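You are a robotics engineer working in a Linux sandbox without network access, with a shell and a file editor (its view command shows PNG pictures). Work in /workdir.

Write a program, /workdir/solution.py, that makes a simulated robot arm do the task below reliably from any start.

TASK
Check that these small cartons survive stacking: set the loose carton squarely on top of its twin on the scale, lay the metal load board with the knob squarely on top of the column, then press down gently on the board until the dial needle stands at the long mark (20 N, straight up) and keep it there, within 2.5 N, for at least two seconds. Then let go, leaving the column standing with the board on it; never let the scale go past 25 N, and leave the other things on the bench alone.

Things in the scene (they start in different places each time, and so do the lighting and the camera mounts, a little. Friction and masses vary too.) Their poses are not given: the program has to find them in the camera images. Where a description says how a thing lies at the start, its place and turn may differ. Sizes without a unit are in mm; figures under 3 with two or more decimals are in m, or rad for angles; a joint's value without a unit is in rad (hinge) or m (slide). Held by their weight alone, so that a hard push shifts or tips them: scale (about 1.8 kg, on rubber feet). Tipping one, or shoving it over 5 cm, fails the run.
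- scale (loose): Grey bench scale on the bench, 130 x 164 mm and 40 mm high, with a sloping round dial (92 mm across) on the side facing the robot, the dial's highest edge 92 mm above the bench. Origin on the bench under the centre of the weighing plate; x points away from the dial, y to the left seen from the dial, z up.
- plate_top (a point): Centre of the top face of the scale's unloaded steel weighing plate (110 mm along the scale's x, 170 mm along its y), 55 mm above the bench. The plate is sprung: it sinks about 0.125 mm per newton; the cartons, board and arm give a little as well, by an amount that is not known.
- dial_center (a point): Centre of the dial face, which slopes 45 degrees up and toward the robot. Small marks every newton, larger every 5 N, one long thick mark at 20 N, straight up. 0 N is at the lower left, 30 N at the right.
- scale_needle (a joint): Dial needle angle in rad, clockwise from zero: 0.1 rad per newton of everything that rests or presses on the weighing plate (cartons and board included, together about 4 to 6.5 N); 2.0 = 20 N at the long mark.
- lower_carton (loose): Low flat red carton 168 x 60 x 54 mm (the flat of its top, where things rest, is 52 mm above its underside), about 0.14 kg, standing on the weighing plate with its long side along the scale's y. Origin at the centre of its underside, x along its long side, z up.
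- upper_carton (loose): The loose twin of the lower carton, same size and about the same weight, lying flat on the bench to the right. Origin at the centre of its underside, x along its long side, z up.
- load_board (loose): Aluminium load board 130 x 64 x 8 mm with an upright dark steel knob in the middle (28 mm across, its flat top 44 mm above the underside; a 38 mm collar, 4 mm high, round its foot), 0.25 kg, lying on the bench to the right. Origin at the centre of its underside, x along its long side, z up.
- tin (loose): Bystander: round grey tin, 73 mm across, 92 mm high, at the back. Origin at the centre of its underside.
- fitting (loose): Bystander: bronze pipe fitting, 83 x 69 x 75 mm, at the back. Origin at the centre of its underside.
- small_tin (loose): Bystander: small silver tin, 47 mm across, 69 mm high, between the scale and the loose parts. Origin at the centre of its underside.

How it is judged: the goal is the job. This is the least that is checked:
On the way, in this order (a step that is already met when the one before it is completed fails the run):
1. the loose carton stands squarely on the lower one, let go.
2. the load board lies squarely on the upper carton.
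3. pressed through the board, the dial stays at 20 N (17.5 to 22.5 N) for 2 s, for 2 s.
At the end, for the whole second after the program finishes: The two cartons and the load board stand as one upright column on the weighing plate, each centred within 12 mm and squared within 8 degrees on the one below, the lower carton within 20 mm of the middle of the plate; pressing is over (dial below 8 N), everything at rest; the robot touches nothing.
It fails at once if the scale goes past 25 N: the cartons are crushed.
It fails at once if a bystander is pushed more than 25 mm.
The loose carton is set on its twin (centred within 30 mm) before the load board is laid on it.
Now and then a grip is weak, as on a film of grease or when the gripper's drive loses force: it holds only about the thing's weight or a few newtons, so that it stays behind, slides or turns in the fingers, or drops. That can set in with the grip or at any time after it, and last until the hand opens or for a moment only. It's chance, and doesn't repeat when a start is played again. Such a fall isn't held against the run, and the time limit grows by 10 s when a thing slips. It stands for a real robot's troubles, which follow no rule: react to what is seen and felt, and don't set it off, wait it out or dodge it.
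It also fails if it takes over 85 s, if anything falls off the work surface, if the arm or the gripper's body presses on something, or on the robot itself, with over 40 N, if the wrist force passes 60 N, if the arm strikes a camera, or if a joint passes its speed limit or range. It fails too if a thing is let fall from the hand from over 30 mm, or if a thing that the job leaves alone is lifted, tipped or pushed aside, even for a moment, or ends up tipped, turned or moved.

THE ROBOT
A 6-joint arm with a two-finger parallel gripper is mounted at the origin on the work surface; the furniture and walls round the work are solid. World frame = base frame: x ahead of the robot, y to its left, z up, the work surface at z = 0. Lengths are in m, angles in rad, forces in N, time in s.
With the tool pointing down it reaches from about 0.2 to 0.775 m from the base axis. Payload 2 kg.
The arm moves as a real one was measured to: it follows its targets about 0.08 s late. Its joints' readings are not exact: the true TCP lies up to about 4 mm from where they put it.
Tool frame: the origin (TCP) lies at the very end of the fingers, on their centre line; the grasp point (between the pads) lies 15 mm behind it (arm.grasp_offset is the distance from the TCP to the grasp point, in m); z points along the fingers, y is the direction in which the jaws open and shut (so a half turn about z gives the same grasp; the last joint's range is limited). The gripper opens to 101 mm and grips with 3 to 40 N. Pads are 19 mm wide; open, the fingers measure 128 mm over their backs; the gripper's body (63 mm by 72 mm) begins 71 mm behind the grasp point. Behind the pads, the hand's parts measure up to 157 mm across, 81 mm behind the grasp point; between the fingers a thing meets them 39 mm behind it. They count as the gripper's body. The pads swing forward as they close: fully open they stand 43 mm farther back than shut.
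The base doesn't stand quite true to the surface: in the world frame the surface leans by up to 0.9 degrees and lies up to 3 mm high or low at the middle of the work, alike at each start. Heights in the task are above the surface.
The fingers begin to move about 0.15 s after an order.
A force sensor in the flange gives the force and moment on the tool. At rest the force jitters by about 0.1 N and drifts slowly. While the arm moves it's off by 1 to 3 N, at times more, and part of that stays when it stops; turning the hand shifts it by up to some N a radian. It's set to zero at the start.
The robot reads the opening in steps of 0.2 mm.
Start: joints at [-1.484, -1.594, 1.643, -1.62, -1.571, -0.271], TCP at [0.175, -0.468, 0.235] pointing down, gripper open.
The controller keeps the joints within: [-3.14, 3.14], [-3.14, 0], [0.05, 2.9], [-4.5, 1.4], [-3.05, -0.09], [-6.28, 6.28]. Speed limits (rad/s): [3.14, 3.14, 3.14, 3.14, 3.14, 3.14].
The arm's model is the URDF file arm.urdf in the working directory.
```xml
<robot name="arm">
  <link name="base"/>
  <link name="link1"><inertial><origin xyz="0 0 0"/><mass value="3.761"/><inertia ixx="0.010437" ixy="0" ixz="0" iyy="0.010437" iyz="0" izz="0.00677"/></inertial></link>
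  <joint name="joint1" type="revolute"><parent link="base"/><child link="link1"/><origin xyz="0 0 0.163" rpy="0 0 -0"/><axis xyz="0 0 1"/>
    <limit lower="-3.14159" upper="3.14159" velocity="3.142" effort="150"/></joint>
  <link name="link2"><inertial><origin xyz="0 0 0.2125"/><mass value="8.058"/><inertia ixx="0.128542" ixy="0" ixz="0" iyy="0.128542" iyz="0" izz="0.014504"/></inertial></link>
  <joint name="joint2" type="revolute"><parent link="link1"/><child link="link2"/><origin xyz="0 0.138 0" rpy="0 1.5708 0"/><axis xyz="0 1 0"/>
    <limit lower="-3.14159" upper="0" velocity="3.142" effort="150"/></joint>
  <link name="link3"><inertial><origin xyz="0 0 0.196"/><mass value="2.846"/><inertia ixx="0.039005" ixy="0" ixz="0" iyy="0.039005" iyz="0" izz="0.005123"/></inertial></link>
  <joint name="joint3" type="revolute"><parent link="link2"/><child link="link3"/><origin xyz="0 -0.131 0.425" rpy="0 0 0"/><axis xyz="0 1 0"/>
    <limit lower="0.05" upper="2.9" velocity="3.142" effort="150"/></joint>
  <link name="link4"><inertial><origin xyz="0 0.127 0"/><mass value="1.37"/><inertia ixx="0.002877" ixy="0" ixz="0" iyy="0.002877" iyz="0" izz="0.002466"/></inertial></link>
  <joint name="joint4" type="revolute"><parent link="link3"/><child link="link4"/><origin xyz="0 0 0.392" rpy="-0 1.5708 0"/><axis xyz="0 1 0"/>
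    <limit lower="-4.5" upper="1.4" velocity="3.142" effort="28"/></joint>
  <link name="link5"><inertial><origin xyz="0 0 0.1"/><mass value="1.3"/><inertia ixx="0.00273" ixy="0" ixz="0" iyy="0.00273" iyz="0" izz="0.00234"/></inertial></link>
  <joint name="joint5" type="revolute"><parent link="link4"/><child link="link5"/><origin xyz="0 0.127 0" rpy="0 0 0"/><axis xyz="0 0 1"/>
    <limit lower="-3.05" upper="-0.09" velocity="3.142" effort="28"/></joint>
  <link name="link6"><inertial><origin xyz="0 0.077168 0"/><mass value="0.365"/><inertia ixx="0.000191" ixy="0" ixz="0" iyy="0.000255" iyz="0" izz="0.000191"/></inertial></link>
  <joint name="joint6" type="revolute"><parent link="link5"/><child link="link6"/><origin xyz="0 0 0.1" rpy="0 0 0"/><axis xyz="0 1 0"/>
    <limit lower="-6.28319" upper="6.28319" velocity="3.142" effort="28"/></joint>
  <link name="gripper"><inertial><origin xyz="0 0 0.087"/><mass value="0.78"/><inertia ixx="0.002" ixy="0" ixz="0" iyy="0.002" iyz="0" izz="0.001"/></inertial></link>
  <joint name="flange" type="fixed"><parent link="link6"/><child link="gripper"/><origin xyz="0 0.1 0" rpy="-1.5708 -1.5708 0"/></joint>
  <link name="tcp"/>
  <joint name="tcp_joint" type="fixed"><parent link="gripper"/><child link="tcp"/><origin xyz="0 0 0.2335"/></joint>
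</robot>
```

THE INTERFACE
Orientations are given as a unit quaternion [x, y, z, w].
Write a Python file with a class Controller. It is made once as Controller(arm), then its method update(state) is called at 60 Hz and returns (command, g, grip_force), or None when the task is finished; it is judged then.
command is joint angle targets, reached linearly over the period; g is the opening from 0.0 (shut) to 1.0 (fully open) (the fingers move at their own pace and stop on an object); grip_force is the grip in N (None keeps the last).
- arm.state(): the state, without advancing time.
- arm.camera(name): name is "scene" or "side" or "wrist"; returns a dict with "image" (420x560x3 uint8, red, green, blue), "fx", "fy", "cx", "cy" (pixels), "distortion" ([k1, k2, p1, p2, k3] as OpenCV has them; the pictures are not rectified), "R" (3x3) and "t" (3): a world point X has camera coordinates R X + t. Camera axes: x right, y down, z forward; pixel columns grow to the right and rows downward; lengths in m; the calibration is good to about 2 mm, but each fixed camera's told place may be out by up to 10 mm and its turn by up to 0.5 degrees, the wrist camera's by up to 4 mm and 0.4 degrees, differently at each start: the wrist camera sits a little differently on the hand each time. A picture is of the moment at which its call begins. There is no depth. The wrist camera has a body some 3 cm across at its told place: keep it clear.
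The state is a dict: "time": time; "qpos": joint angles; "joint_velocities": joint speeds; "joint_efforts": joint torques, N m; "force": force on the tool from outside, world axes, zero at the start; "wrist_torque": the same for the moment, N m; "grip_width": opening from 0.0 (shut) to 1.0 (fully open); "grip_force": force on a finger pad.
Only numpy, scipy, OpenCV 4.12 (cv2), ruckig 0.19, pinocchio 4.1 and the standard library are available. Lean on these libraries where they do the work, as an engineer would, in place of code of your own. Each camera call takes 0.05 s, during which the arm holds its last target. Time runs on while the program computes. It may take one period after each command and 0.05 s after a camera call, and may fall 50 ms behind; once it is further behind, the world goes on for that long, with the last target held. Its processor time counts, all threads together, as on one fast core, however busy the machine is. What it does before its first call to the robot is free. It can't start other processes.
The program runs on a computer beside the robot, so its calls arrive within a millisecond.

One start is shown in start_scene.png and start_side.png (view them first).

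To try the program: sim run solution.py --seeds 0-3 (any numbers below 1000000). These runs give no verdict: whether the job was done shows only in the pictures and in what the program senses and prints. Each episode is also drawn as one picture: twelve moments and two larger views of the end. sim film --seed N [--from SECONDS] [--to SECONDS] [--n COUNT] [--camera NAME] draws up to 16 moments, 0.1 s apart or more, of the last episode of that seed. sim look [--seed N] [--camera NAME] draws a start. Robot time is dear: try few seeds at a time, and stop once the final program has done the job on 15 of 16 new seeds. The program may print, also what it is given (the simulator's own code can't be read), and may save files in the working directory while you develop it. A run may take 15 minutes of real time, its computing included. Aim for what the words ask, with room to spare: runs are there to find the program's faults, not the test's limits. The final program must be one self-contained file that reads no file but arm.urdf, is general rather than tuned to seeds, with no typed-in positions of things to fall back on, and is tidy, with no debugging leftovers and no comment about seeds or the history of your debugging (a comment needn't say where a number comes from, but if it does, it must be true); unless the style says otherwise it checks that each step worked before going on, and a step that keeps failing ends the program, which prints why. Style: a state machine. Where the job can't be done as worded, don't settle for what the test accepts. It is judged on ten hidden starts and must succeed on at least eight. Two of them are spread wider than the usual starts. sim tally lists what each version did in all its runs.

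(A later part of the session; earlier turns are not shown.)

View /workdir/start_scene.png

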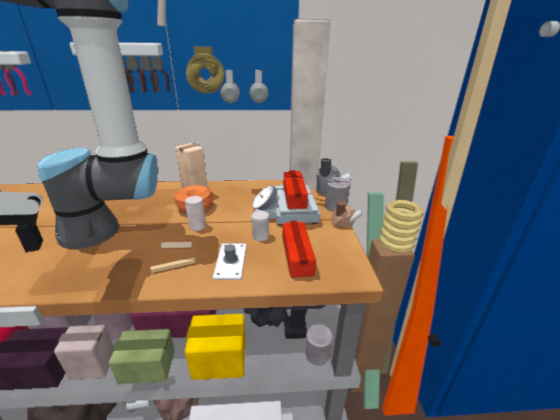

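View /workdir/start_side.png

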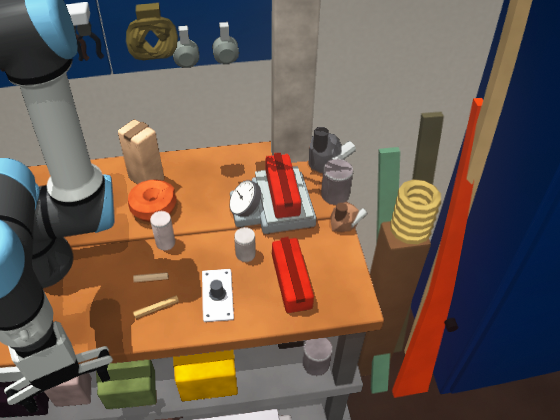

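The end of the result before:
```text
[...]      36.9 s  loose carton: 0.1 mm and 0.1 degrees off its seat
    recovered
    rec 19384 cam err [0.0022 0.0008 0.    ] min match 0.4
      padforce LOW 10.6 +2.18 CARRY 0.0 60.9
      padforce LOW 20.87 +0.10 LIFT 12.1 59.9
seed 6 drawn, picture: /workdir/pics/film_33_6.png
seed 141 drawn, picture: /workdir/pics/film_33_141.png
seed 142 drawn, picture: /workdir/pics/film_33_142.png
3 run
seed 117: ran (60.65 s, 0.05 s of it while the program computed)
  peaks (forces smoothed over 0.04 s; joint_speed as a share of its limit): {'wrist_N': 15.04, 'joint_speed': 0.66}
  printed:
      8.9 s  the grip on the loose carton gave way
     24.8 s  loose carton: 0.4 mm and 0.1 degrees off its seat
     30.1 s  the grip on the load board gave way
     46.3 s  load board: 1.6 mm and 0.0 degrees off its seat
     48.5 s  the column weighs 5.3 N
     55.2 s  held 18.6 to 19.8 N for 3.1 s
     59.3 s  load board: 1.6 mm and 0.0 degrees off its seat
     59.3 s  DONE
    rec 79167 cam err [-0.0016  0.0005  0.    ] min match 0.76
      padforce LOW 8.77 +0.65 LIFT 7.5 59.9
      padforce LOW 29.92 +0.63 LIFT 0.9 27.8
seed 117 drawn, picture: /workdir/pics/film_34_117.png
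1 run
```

```bash
cd /workdir; sim run solution.py --seeds 2000-2007 | tee f1.txt | grep -vE '^ +[0-9.]+ s  [A-Z_]+$|printed:'; grep -c DONE f1.txt
```

```text
seed 2000: ran (43.5 s, 0.05 s of it while the program computed)
  peaks (forces smoothed over 0.04 s; joint_speed as a share of its limit): {'wrist_N': 15.6, 'joint_speed': 0.65}
     16.6 s  loose carton: 0.9 mm and 0.2 degrees off its seat
     28.7 s  load board: 0.9 mm and 0.3 degrees off its seat
     30.9 s  the column weighs 4.5 N
     38.1 s  held 18.8 to 19.8 N for 3.1 s
     42.1 s  load board: 0.9 mm and 0.3 degrees off its seat
seed 2001: ran (43.18 s, 0.12 s of it while the program computed)
  peaks (forces smoothed over 0.04 s; joint_speed as a share of its limit): {'wrist_N': 14.72, 'joint_speed': 0.75}
     15.6 s  loose carton: 0.4 mm and 0.2 degrees off its seat
     28.6 s  load board: 0.4 mm and 0.3 degrees off its seat
     30.8 s  the column weighs 5.4 N
     37.8 s  held 18.6 to 19.8 N for 3.1 s
     41.8 s  load board: 0.4 mm and 0.3 degrees off its seat
seed 2002: ran (42.28 s)
  peaks (forces smoothed over 0.04 s; joint_speed as a share of its limit): {'wrist_N': 15.24, 'joint_speed': 0.78}
     15.3 s  loose carton: 0.2 mm and 0.2 degrees off its seat
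     27.7 s  load board: 0.6 mm and 0.0 degrees off its seat
     29.9 s  the column weighs 4.9 N
     36.9 s  held 18.9 to 19.8 N for 3.1 s
     40.9 s  load board: 0.6 mm and 0.0 degrees off its seat
seed 2003: ran (42.69 s, 0.17 s of it while the program computed)
  peaks (forces smoothed over 0.04 s; joint_speed as a share of its limit): {'wrist_N': 15.26, 'joint_speed': 0.78}
     16.0 s  loose carton: 0.1 mm and 0.0 degrees off its seat
     28.4 s  load board: 1.0 mm and 0.1 degrees off its seat
     30.6 s  the column weighs 4.8 N
     37.3 s  held 18.8 to 19.8 N for 3.1 s
     41.3 s  load board: 1.0 mm and 0.1 degrees off its seat
seed 2004: ran (41.96 s, 0.06 s of it while the program computed)
  peaks (forces smoothed over 0.04 s; joint_speed as a share of its limit): {'wrist_N': 14.35, 'joint_speed': 0.64}
     15.8 s  loose carton: 0.4 mm and 0.1 degrees off its seat
     27.6 s  load board: 0.9 mm and 0.1 degrees off its seat
     29.7 s  the column weighs 5.6 N
     36.6 s  held 19.0 to 19.8 N for 3.1 s
     40.6 s  load board: 0.9 mm and 0.1 degrees off its seat
seed 2005: ran (42.42 s)
  peaks (forces smoothed over 0.04 s; joint_speed as a share of its limit): {'wrist_N': 14.92, 'joint_speed': 0.57}
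     15.5 s  loose carton: 0.8 mm and 0.3 degrees off its seat
     27.8 s  load board: 1.1 mm and 0.2 degrees off its seat
     30.0 s  the column weighs 5.0 N
     37.0 s  held 18.9 to 19.9 N for 3.1 s
     41.1 s  load board: 1.1 mm and 0.2 degrees off its seat
seed 2006: ran (42.21 s, 0.06 s of it while the program computed)
  peaks (forces smoothed over 0.04 s; joint_speed as a share of its limit): {'wrist_N': 15.01, 'joint_speed': 0.66}
     15.3 s  loose carton: 0.2 mm and 0.2 degrees off its seat
     27.4 s  load board: 0.7 mm and 0.1 degrees off its seat
     29.6 s  the column weighs 5.0 N
     36.8 s  held 18.9 to 19.8 N for 3.1 s
     40.9 s  load board: 0.7 mm and 0.1 degrees off its seat
seed 2007: ran (43.15 s, 0.05 s of it while the program computed)
  peaks (forces smoothed over 0.04 s; joint_speed as a share of its limit): {'wrist_N': 14.91, 'joint_speed': 0.57}
     16.2 s  loose carton: 0.4 mm and 0.3 degrees off its seat
     28.6 s  load board: 0.9 mm and 0.0 degrees off its seat
     30.8 s  the column weighs 5.1 N
     37.7 s  held 19.0 to 19.8 N for 3.0 s
     41.8 s  load board: 0.9 mm and 0.0 degrees off its seat
seed 2000 drawn, picture: /workdir/pics/film_42_2000.png
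seed 2001 drawn, picture: /workdir/pics/film_42_2001.png
seed 2002 drawn, picture: /workdir/pics/film_42_2002.png
seed 2003 drawn, picture: /workdir/pics/film_42_2003.png
seed 2004 drawn, picture: /workdir/pics/film_42_2004.png
seed 2005 drawn, picture: /workdir/pics/film_42_2005.png
seed 2006 drawn, picture: /workdir/pics/film_42_2006.png
seed 2007 drawn, picture: /workdir/pics/film_42_2007.png
8 run
8
```

```bash
cd /workdir; sim run solution.py --seeds 2008-2015 | tee f2.txt | grep -vE '^ +[0-9.]+ s  [A-Z_]+$|printed:|drawn'; grep -c DONE f2.txt; python - <<'E'
import cv2,numpy as np,glob
for n,r in (('m.png',range(2000,2008)),('m2.png',range(2008,2016))):
    ims=[cv2.imread(glob.glob(f'pics/film_*_{s}.png')[0])[675:] for s in r]
    ims=[np.hstack([i[:330,90:510],i[100:430,680:1060]]) for i in ims]
    cv2.imwrite(n,np.vstack([np.hstack(ims[i:i+2]) for i in range(0,8,2)]))
E
```

View /workdir/m.png

View /workdir/m2.png

```text
seed 2008: ran (52.53 s, 0.11 s of it while the program computed)
  peaks (forces smoothed over 0.04 s; joint_speed as a share of its limit): {'wrist_N': 15.26, 'joint_speed': 0.67}
     16.6 s  loose carton: 0.6 mm and 0.1 degrees off its seat
     21.6 s  the grip on the load board gave way
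     37.7 s  load board: 1.0 mm and 0.2 degrees off its seat
     39.9 s  the column weighs 4.7 N
     47.1 s  held 19.1 to 19.8 N for 3.0 s
     51.2 s  load board: 1.0 mm and 0.2 degrees off its seat
seed 2009: ran (42.43 s, 0.13 s of it while the program computed)
  peaks (forces smoothed over 0.04 s; joint_speed as a share of its limit): {'wrist_N': 14.9, 'joint_speed': 0.67}
     16.1 s  loose carton: 0.6 mm and 0.1 degrees off its seat
     27.7 s  load board: 0.3 mm and 0.0 degrees off its seat
     29.8 s  the column weighs 5.2 N
     37.0 s  held 18.9 to 19.8 N for 3.0 s
     41.1 s  load board: 0.3 mm and 0.0 degrees off its seat
seed 2010: ran (41.92 s, 0.08 s of it while the program computed)
  peaks (forces smoothed over 0.04 s; joint_speed as a share of its limit): {'wrist_N': 15.07, 'joint_speed': 0.72}
     15.6 s  loose carton: 0.2 mm and 0.3 degrees off its seat
     27.3 s  load board: 1.5 mm and 0.0 degrees off its seat
     29.4 s  the column weighs 5.1 N
     36.5 s  held 18.6 to 19.8 N for 3.1 s
     40.6 s  load board: 1.5 mm and 0.1 degrees off its seat
seed 2011: ran (43.18 s, 0.1 s of it while the program computed)
  peaks (forces smoothed over 0.04 s; joint_speed as a share of its limit): {'wrist_N': 14.97, 'joint_speed': 0.72}
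     16.4 s  loose carton: 0.5 mm and 0.0 degrees off its seat
     28.6 s  load board: 0.7 mm and 0.2 degrees off its seat
     30.8 s  the column weighs 5.1 N
     37.8 s  held 18.9 to 19.8 N for 3.1 s
     41.8 s  load board: 0.7 mm and 0.2 degrees off its seat
seed 2012: ran (43.18 s, 0.05 s of it while the program computed)
  peaks (forces smoothed over 0.04 s; joint_speed as a share of its limit): {'wrist_N': 15.53, 'joint_speed': 0.68}
     16.2 s  loose carton: 0.5 mm and 0.2 degrees off its seat
     28.0 s  load board: 0.9 mm and 0.0 degrees off its seat
     30.1 s  the column weighs 4.6 N
     37.8 s  held 18.6 to 19.8 N for 3.1 s
     41.8 s  load board: 0.9 mm and 0.0 degrees off its seat
seed 2013: ran (41.07 s, 0.12 s of it while the program computed)
  peaks (forces smoothed over 0.04 s; joint_speed as a share of its limit): {'wrist_N': 14.77, 'joint_speed': 0.63}
     14.9 s  loose carton: 0.9 mm and 0.3 degrees off its seat
     26.5 s  load board: 0.9 mm and 0.0 degrees off its seat
     28.7 s  the column weighs 5.1 N
     35.7 s  held 19.0 to 19.8 N for 3.0 s
     39.7 s  load board: 0.9 mm and 0.0 degrees off its seat
seed 2014: ran (42.34 s, 0.06 s of it while the program computed)
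  peaks (forces smoothed over 0.04 s; joint_speed as a share of its limit): {'wrist_N': 14.87, 'joint_speed': 0.66}
     16.2 s  loose carton: 1.0 mm and 0.1 degrees off its seat
     28.2 s  load board: 1.1 mm and 0.5 degrees off its seat
     30.4 s  the column weighs 5.1 N
     37.0 s  held 18.9 to 19.8 N for 3.1 s
     41.0 s  load board: 1.1 mm and 0.5 degrees off its seat
seed 2015: ran (41.55 s, 0.08 s of it while the program computed)
  peaks (forces smoothed over 0.04 s; joint_speed as a share of its limit): {'wrist_N': 15.08, 'joint_speed': 0.69}
     15.0 s  loose carton: 0.1 mm and 0.1 degrees off its seat
     26.5 s  load board: 1.5 mm and 0.0 degrees off its seat
     28.7 s  the column weighs 4.9 N
     36.1 s  held 18.7 to 19.8 N for 3.1 s
     40.2 s  load board: 1.5 mm and 0.0 degrees off its seat
8 run
8
```

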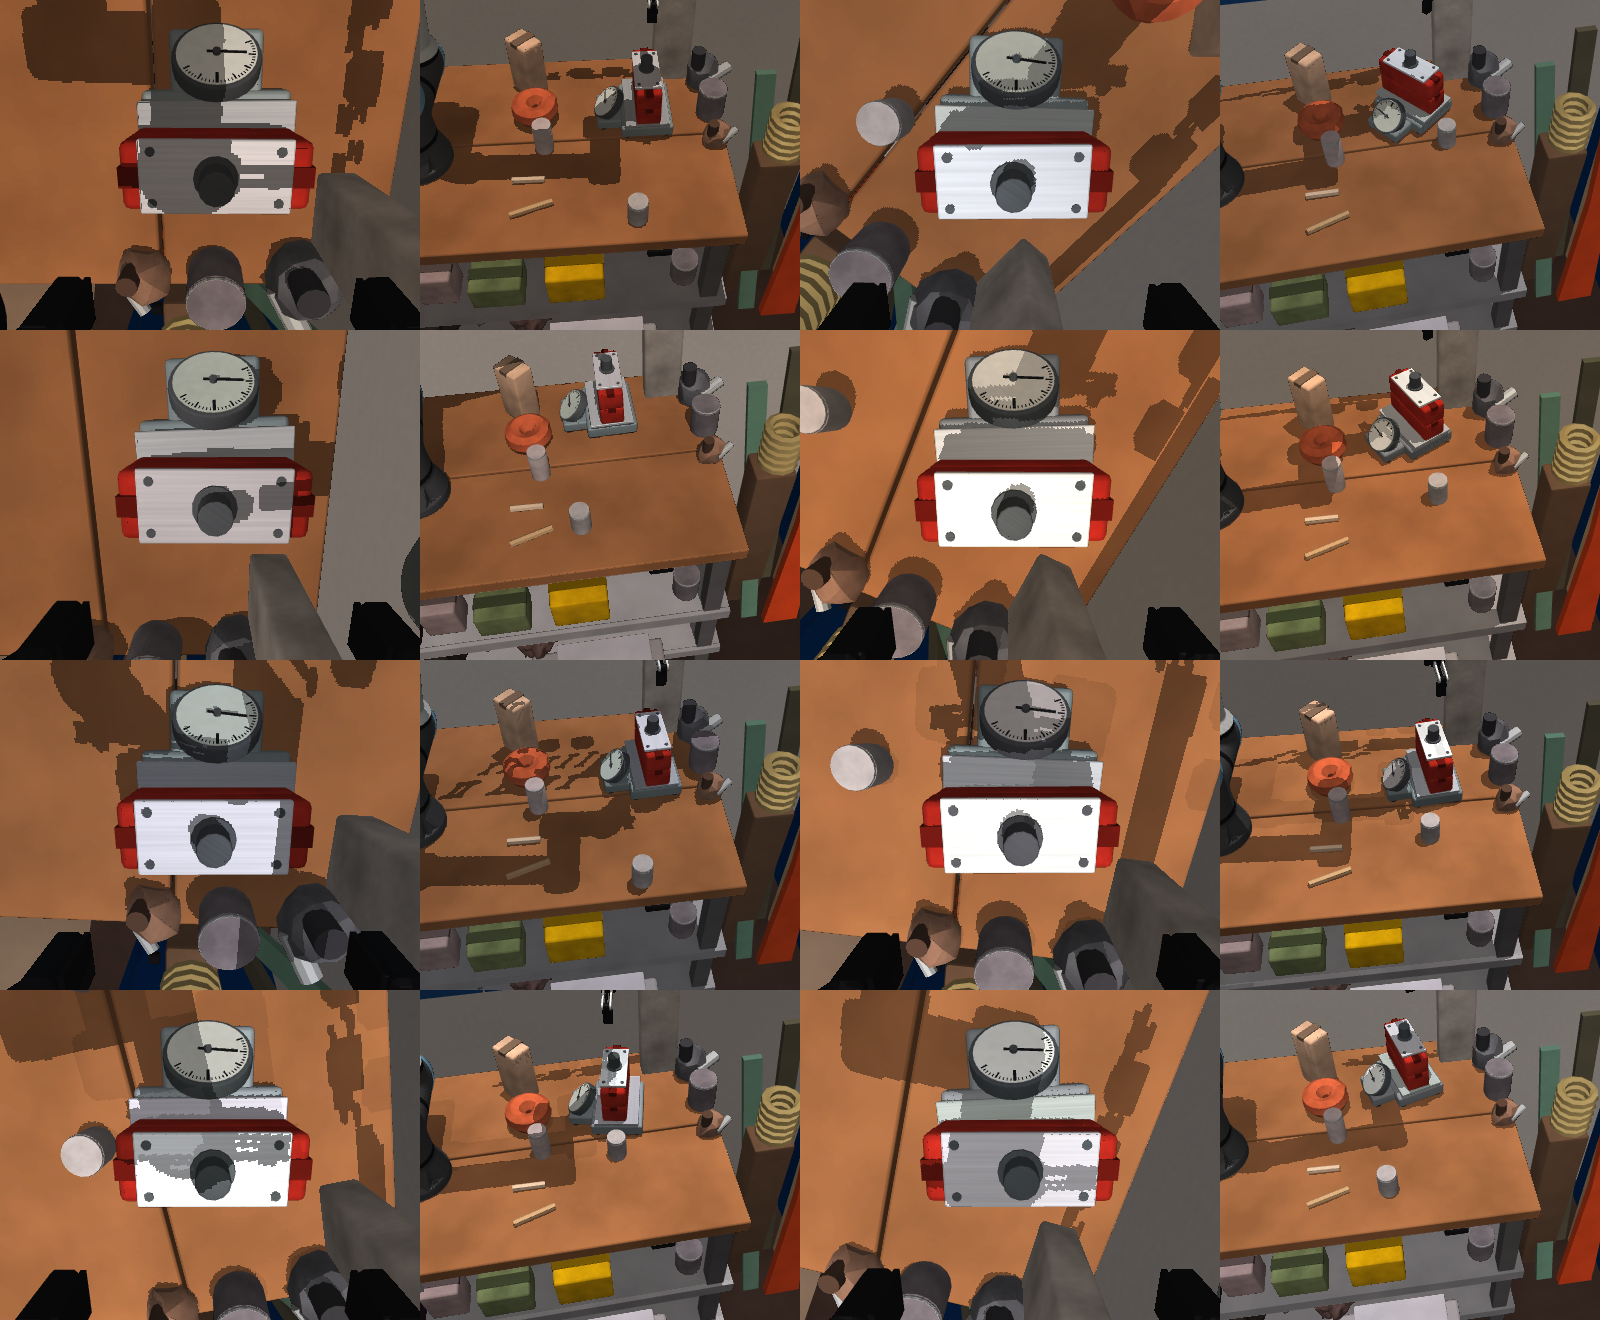

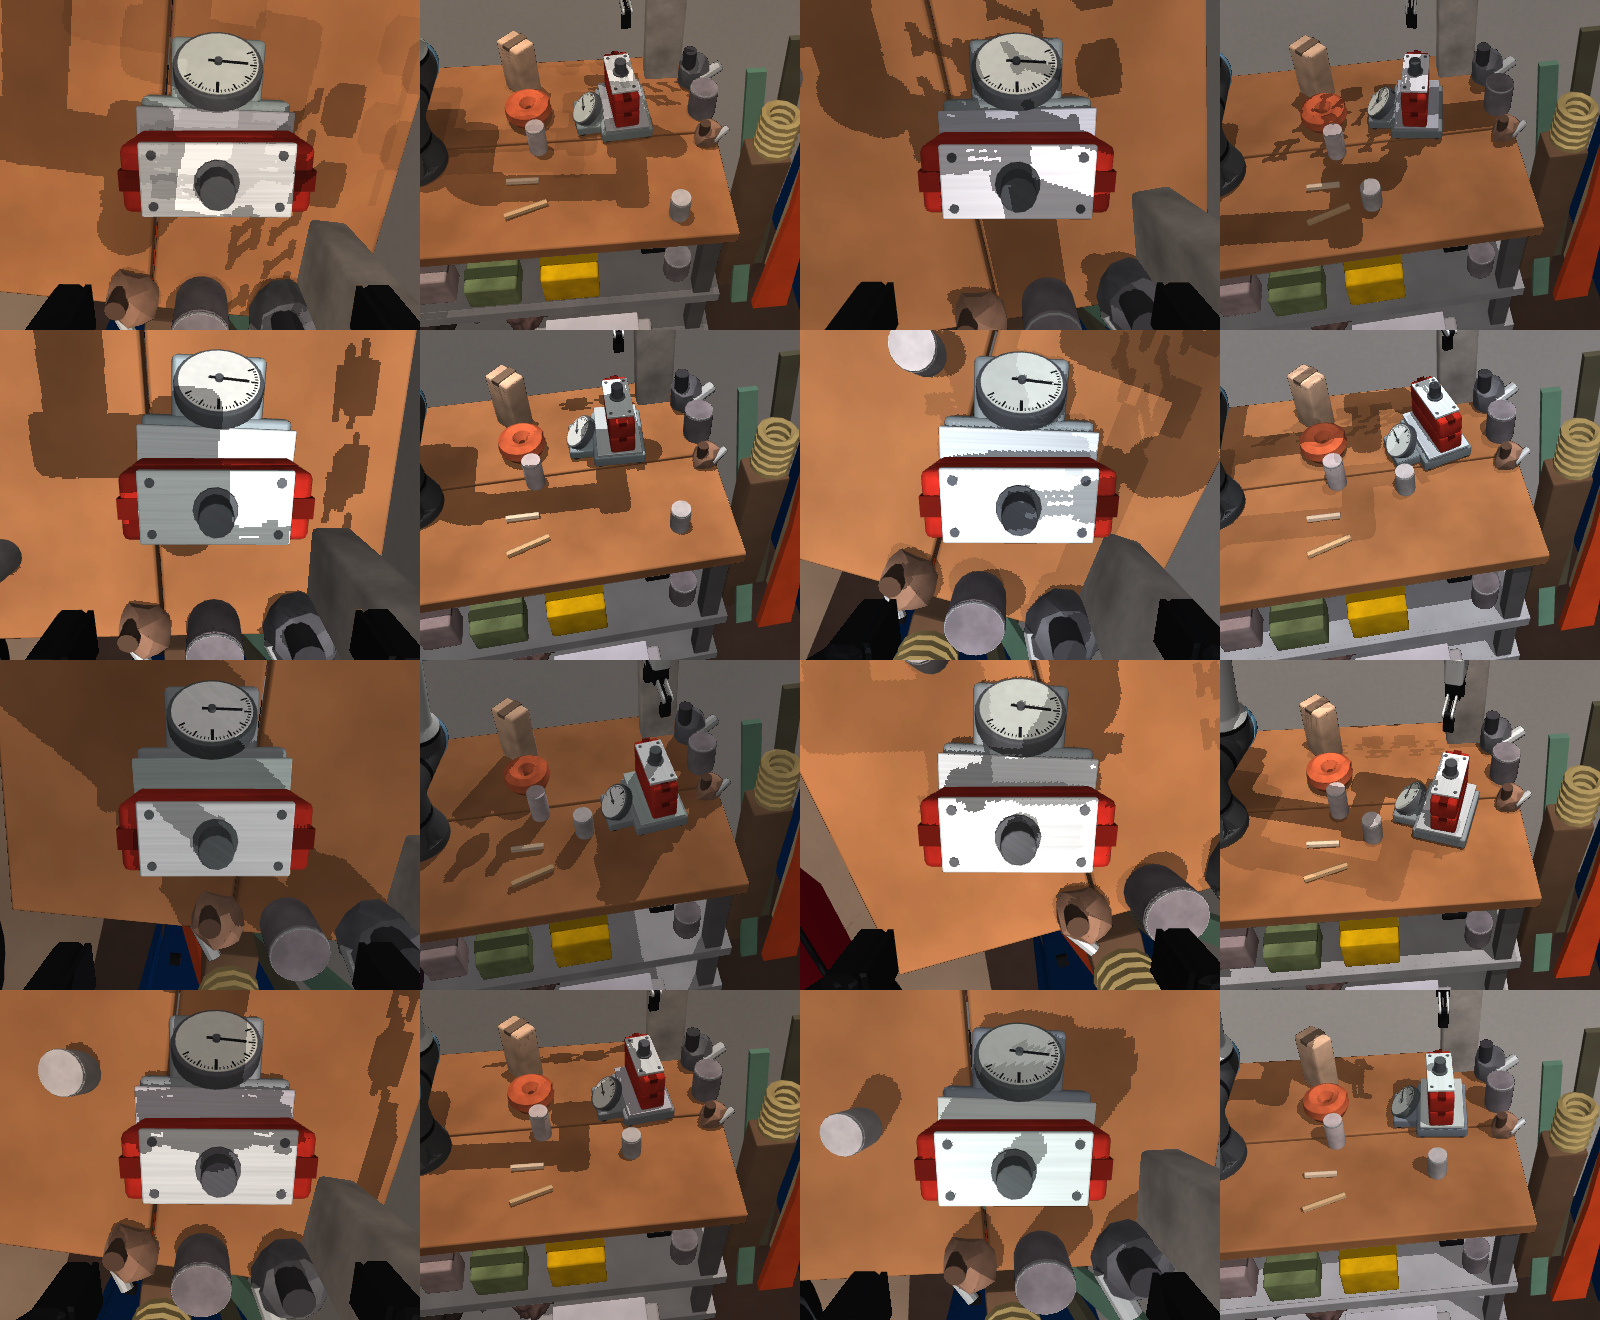

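```bash
cd /workdir; sim film --seed 2008 --from 21 --to 28.5 --n 12 --camera side | tee o.txt; cp $(grep -o '/workdir/pics/.*png' o.txt) m.png; sim tally | tail -30; sed -n 1,75p solution.py; wc -l solution.py; grep -niE 'seed|debug|todo' solution.py
```

View /workdir/m.png

```text
picture: /workdir/pics/part_1_2008.png
version 1, dev/p0.py: 1 runs, on seeds 0; peak wrist force 0 N, highest fall 0 mm, largest shift of a thing to be left alone 0 mm
version 2, dev/p1.py: 2 runs, on seeds 2,6; peak wrist force 2 N, highest fall 0 mm, largest shift of a thing to be left alone 0 mm
version 3, dev/run.py: 1 runs, on seeds 2; peak wrist force 15 N, highest fall 0 mm, largest shift of a thing to be left alone 0 mm
version 4, dev/run.py: 6 runs, on seeds 3-8; peak wrist force 43 N, highest fall 0 mm, largest shift of a thing to be left alone 0 mm
version 5, dev/run.py: 4 runs, on seeds 4,6-8; peak wrist force 60 N, highest fall 25 mm, largest shift of a thing to be left alone 17 mm
version 6, dev/run.py: 8 runs, on seeds 4,8-14; peak wrist force 15 N, highest fall 85 mm, largest shift of a thing to be left alone 0 mm
version 7, dev/run.py: 4 runs, on seeds 6,8,105,141; peak wrist force 42 N, highest fall 34 mm, largest shift of a thing to be left alone 0 mm
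version 8, dev/run.py: 4 runs, on seeds 100,140,146,154; peak wrist force 11 N, highest fall 31 mm, largest shift of a thing to be left alone 0 mm
version 9, dev/run.py: 3 runs, on seeds 6,141-142; peak wrist force 12 N, highest fall 34 mm, largest shift of a thing to be left alone 0 mm
version 10, dev/run.py: 1 runs, on seeds 117; peak wrist force 15 N, highest fall 0 mm, largest shift of a thing to be left alone 0 mm
version 11, solution.py as it stands: 16 runs, on seeds 2000-2015; peak wrist force 16 N, highest fall 0 mm, largest shift of a thing to be left alone 0 mm
"""Stack a carton and a load board on the scale, then load the column with 20 N.

The fixed cameras give rough places. The wrist camera measures every part
before it is gripped, while it is held and after it is put down, and it reads
the dial during the press. Controller, at the end, holds the state machine.

A pose is a pinocchio SE3, or the vector [x, y, z, yaw, pitch, roll]. The hand
frame lies at the TCP with z up the wrist, x toward the wrist camera and y
along the jaws' travel, so that an upright part and the hand share their z.
"""
import itertools
from collections import Counter
from dataclasses import dataclass
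from enum import Enum, auto

import cv2
import numpy as np
import pinocchio as pin
from ruckig import (ControlInterface, InputParameter, OutputParameter, Result, Ruckig,
                    Synchronization)
from scipy.optimize import least_squares, minimize

cv2.setNumThreads(1)

PERIOD = 1 / 60
MAX_TRIES = 4               # failures of one kind before the program gives up

# Arm and gripper
REACH = (0.22, 0.79)
HOME_YAW = -np.pi / 2       # the hand's yaw stays within half a turn of this
FULL_OPENING = 0.101
FINGER_LINK = 0.055         # these two give the 43 mm swing of the pads
FINGER_SHUT_ANGLE = 0.058
FINGER_THICKNESS = 0.0135
JAW_PLAY = 0.010            # gap between each pad and a part that is not gripped
SQUEEZE = 0.010             # ordered closure past a part's width, so empty jaws stop early

# Motion limits: m/s, m/s^2, rad/s, rad/s^2
FREE = (0.45, 1.3, 1.8, 4.5)
LOADED = (0.30, 0.7, 1.5, 3.0)
NEAR = (0.10, 0.5, 0.6, 2.0)
GUARDED = (0.016, 0.2, 0.4, 1.5)    # slow enough to stop far short of the scale's limit
CREEP = (0.008, 0.15, 0.2, 1.0)

# Handling
PLATE_HEIGHT = 0.055
LOOK_HEIGHT = 0.145         # TCP above the underside of a part that is measured
CARRY_CLEARANCE = 0.045     # a part that drops this far is clear of the fingertips
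CONTACT_RANGE = 0.006       # contact is expected within this of the measured height
HEIGHT_DOUBT = 0.014        # a measured height is right to well within this
LEVEL_RANGE = 0.020         # a part within this of a seat's height is on that level
TOUCH_FORCE = 3.5
BUMP_FORCE = 9.0
SQUARE_OFFSET = 0.006       # a part that lies worse than this is put down again
SQUARE_TURN = np.radians(4)
PLATE_OFFSET = 0.010        # the same for the lower carton, against its first place
MAX_TILT = np.radians(45)

# Load test
TEST_LOAD = 20.0
LOAD_BAND = 1.5
HOLD_TIME = 3.0
PLATE_STIFFNESS = 8000.0    # N/m; the column in series can only be softer
NEEDLE_GAIN = 0.1           # rad/N
DIAL_VIEW_TURNS = (0.85, -0.6, 1.3)     # of the camera from the dial's side, one for each try


# ---------------------------------------------------------------- geometry

def frame(x=0.0, y=0.0, z=0.0, yaw=0.0, pitch=0.0, roll=0.0):
    return pin.SE3(pin.rpy.rpyToMatrix(roll, pitch, yaw), np.array([x, y, z], float))


def wrap(angle, period=2 * np.pi, centre=0.0):
    return (angle - centre + period / 2) % period - period / 2 + centre
1008 solution.py
```

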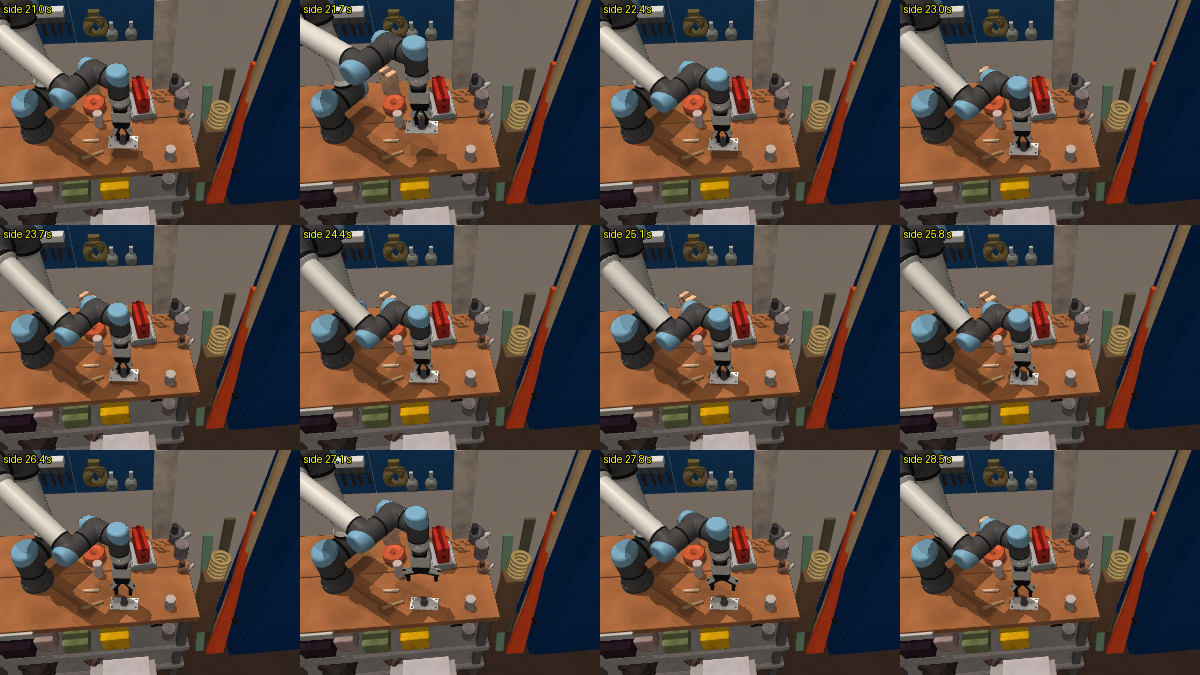

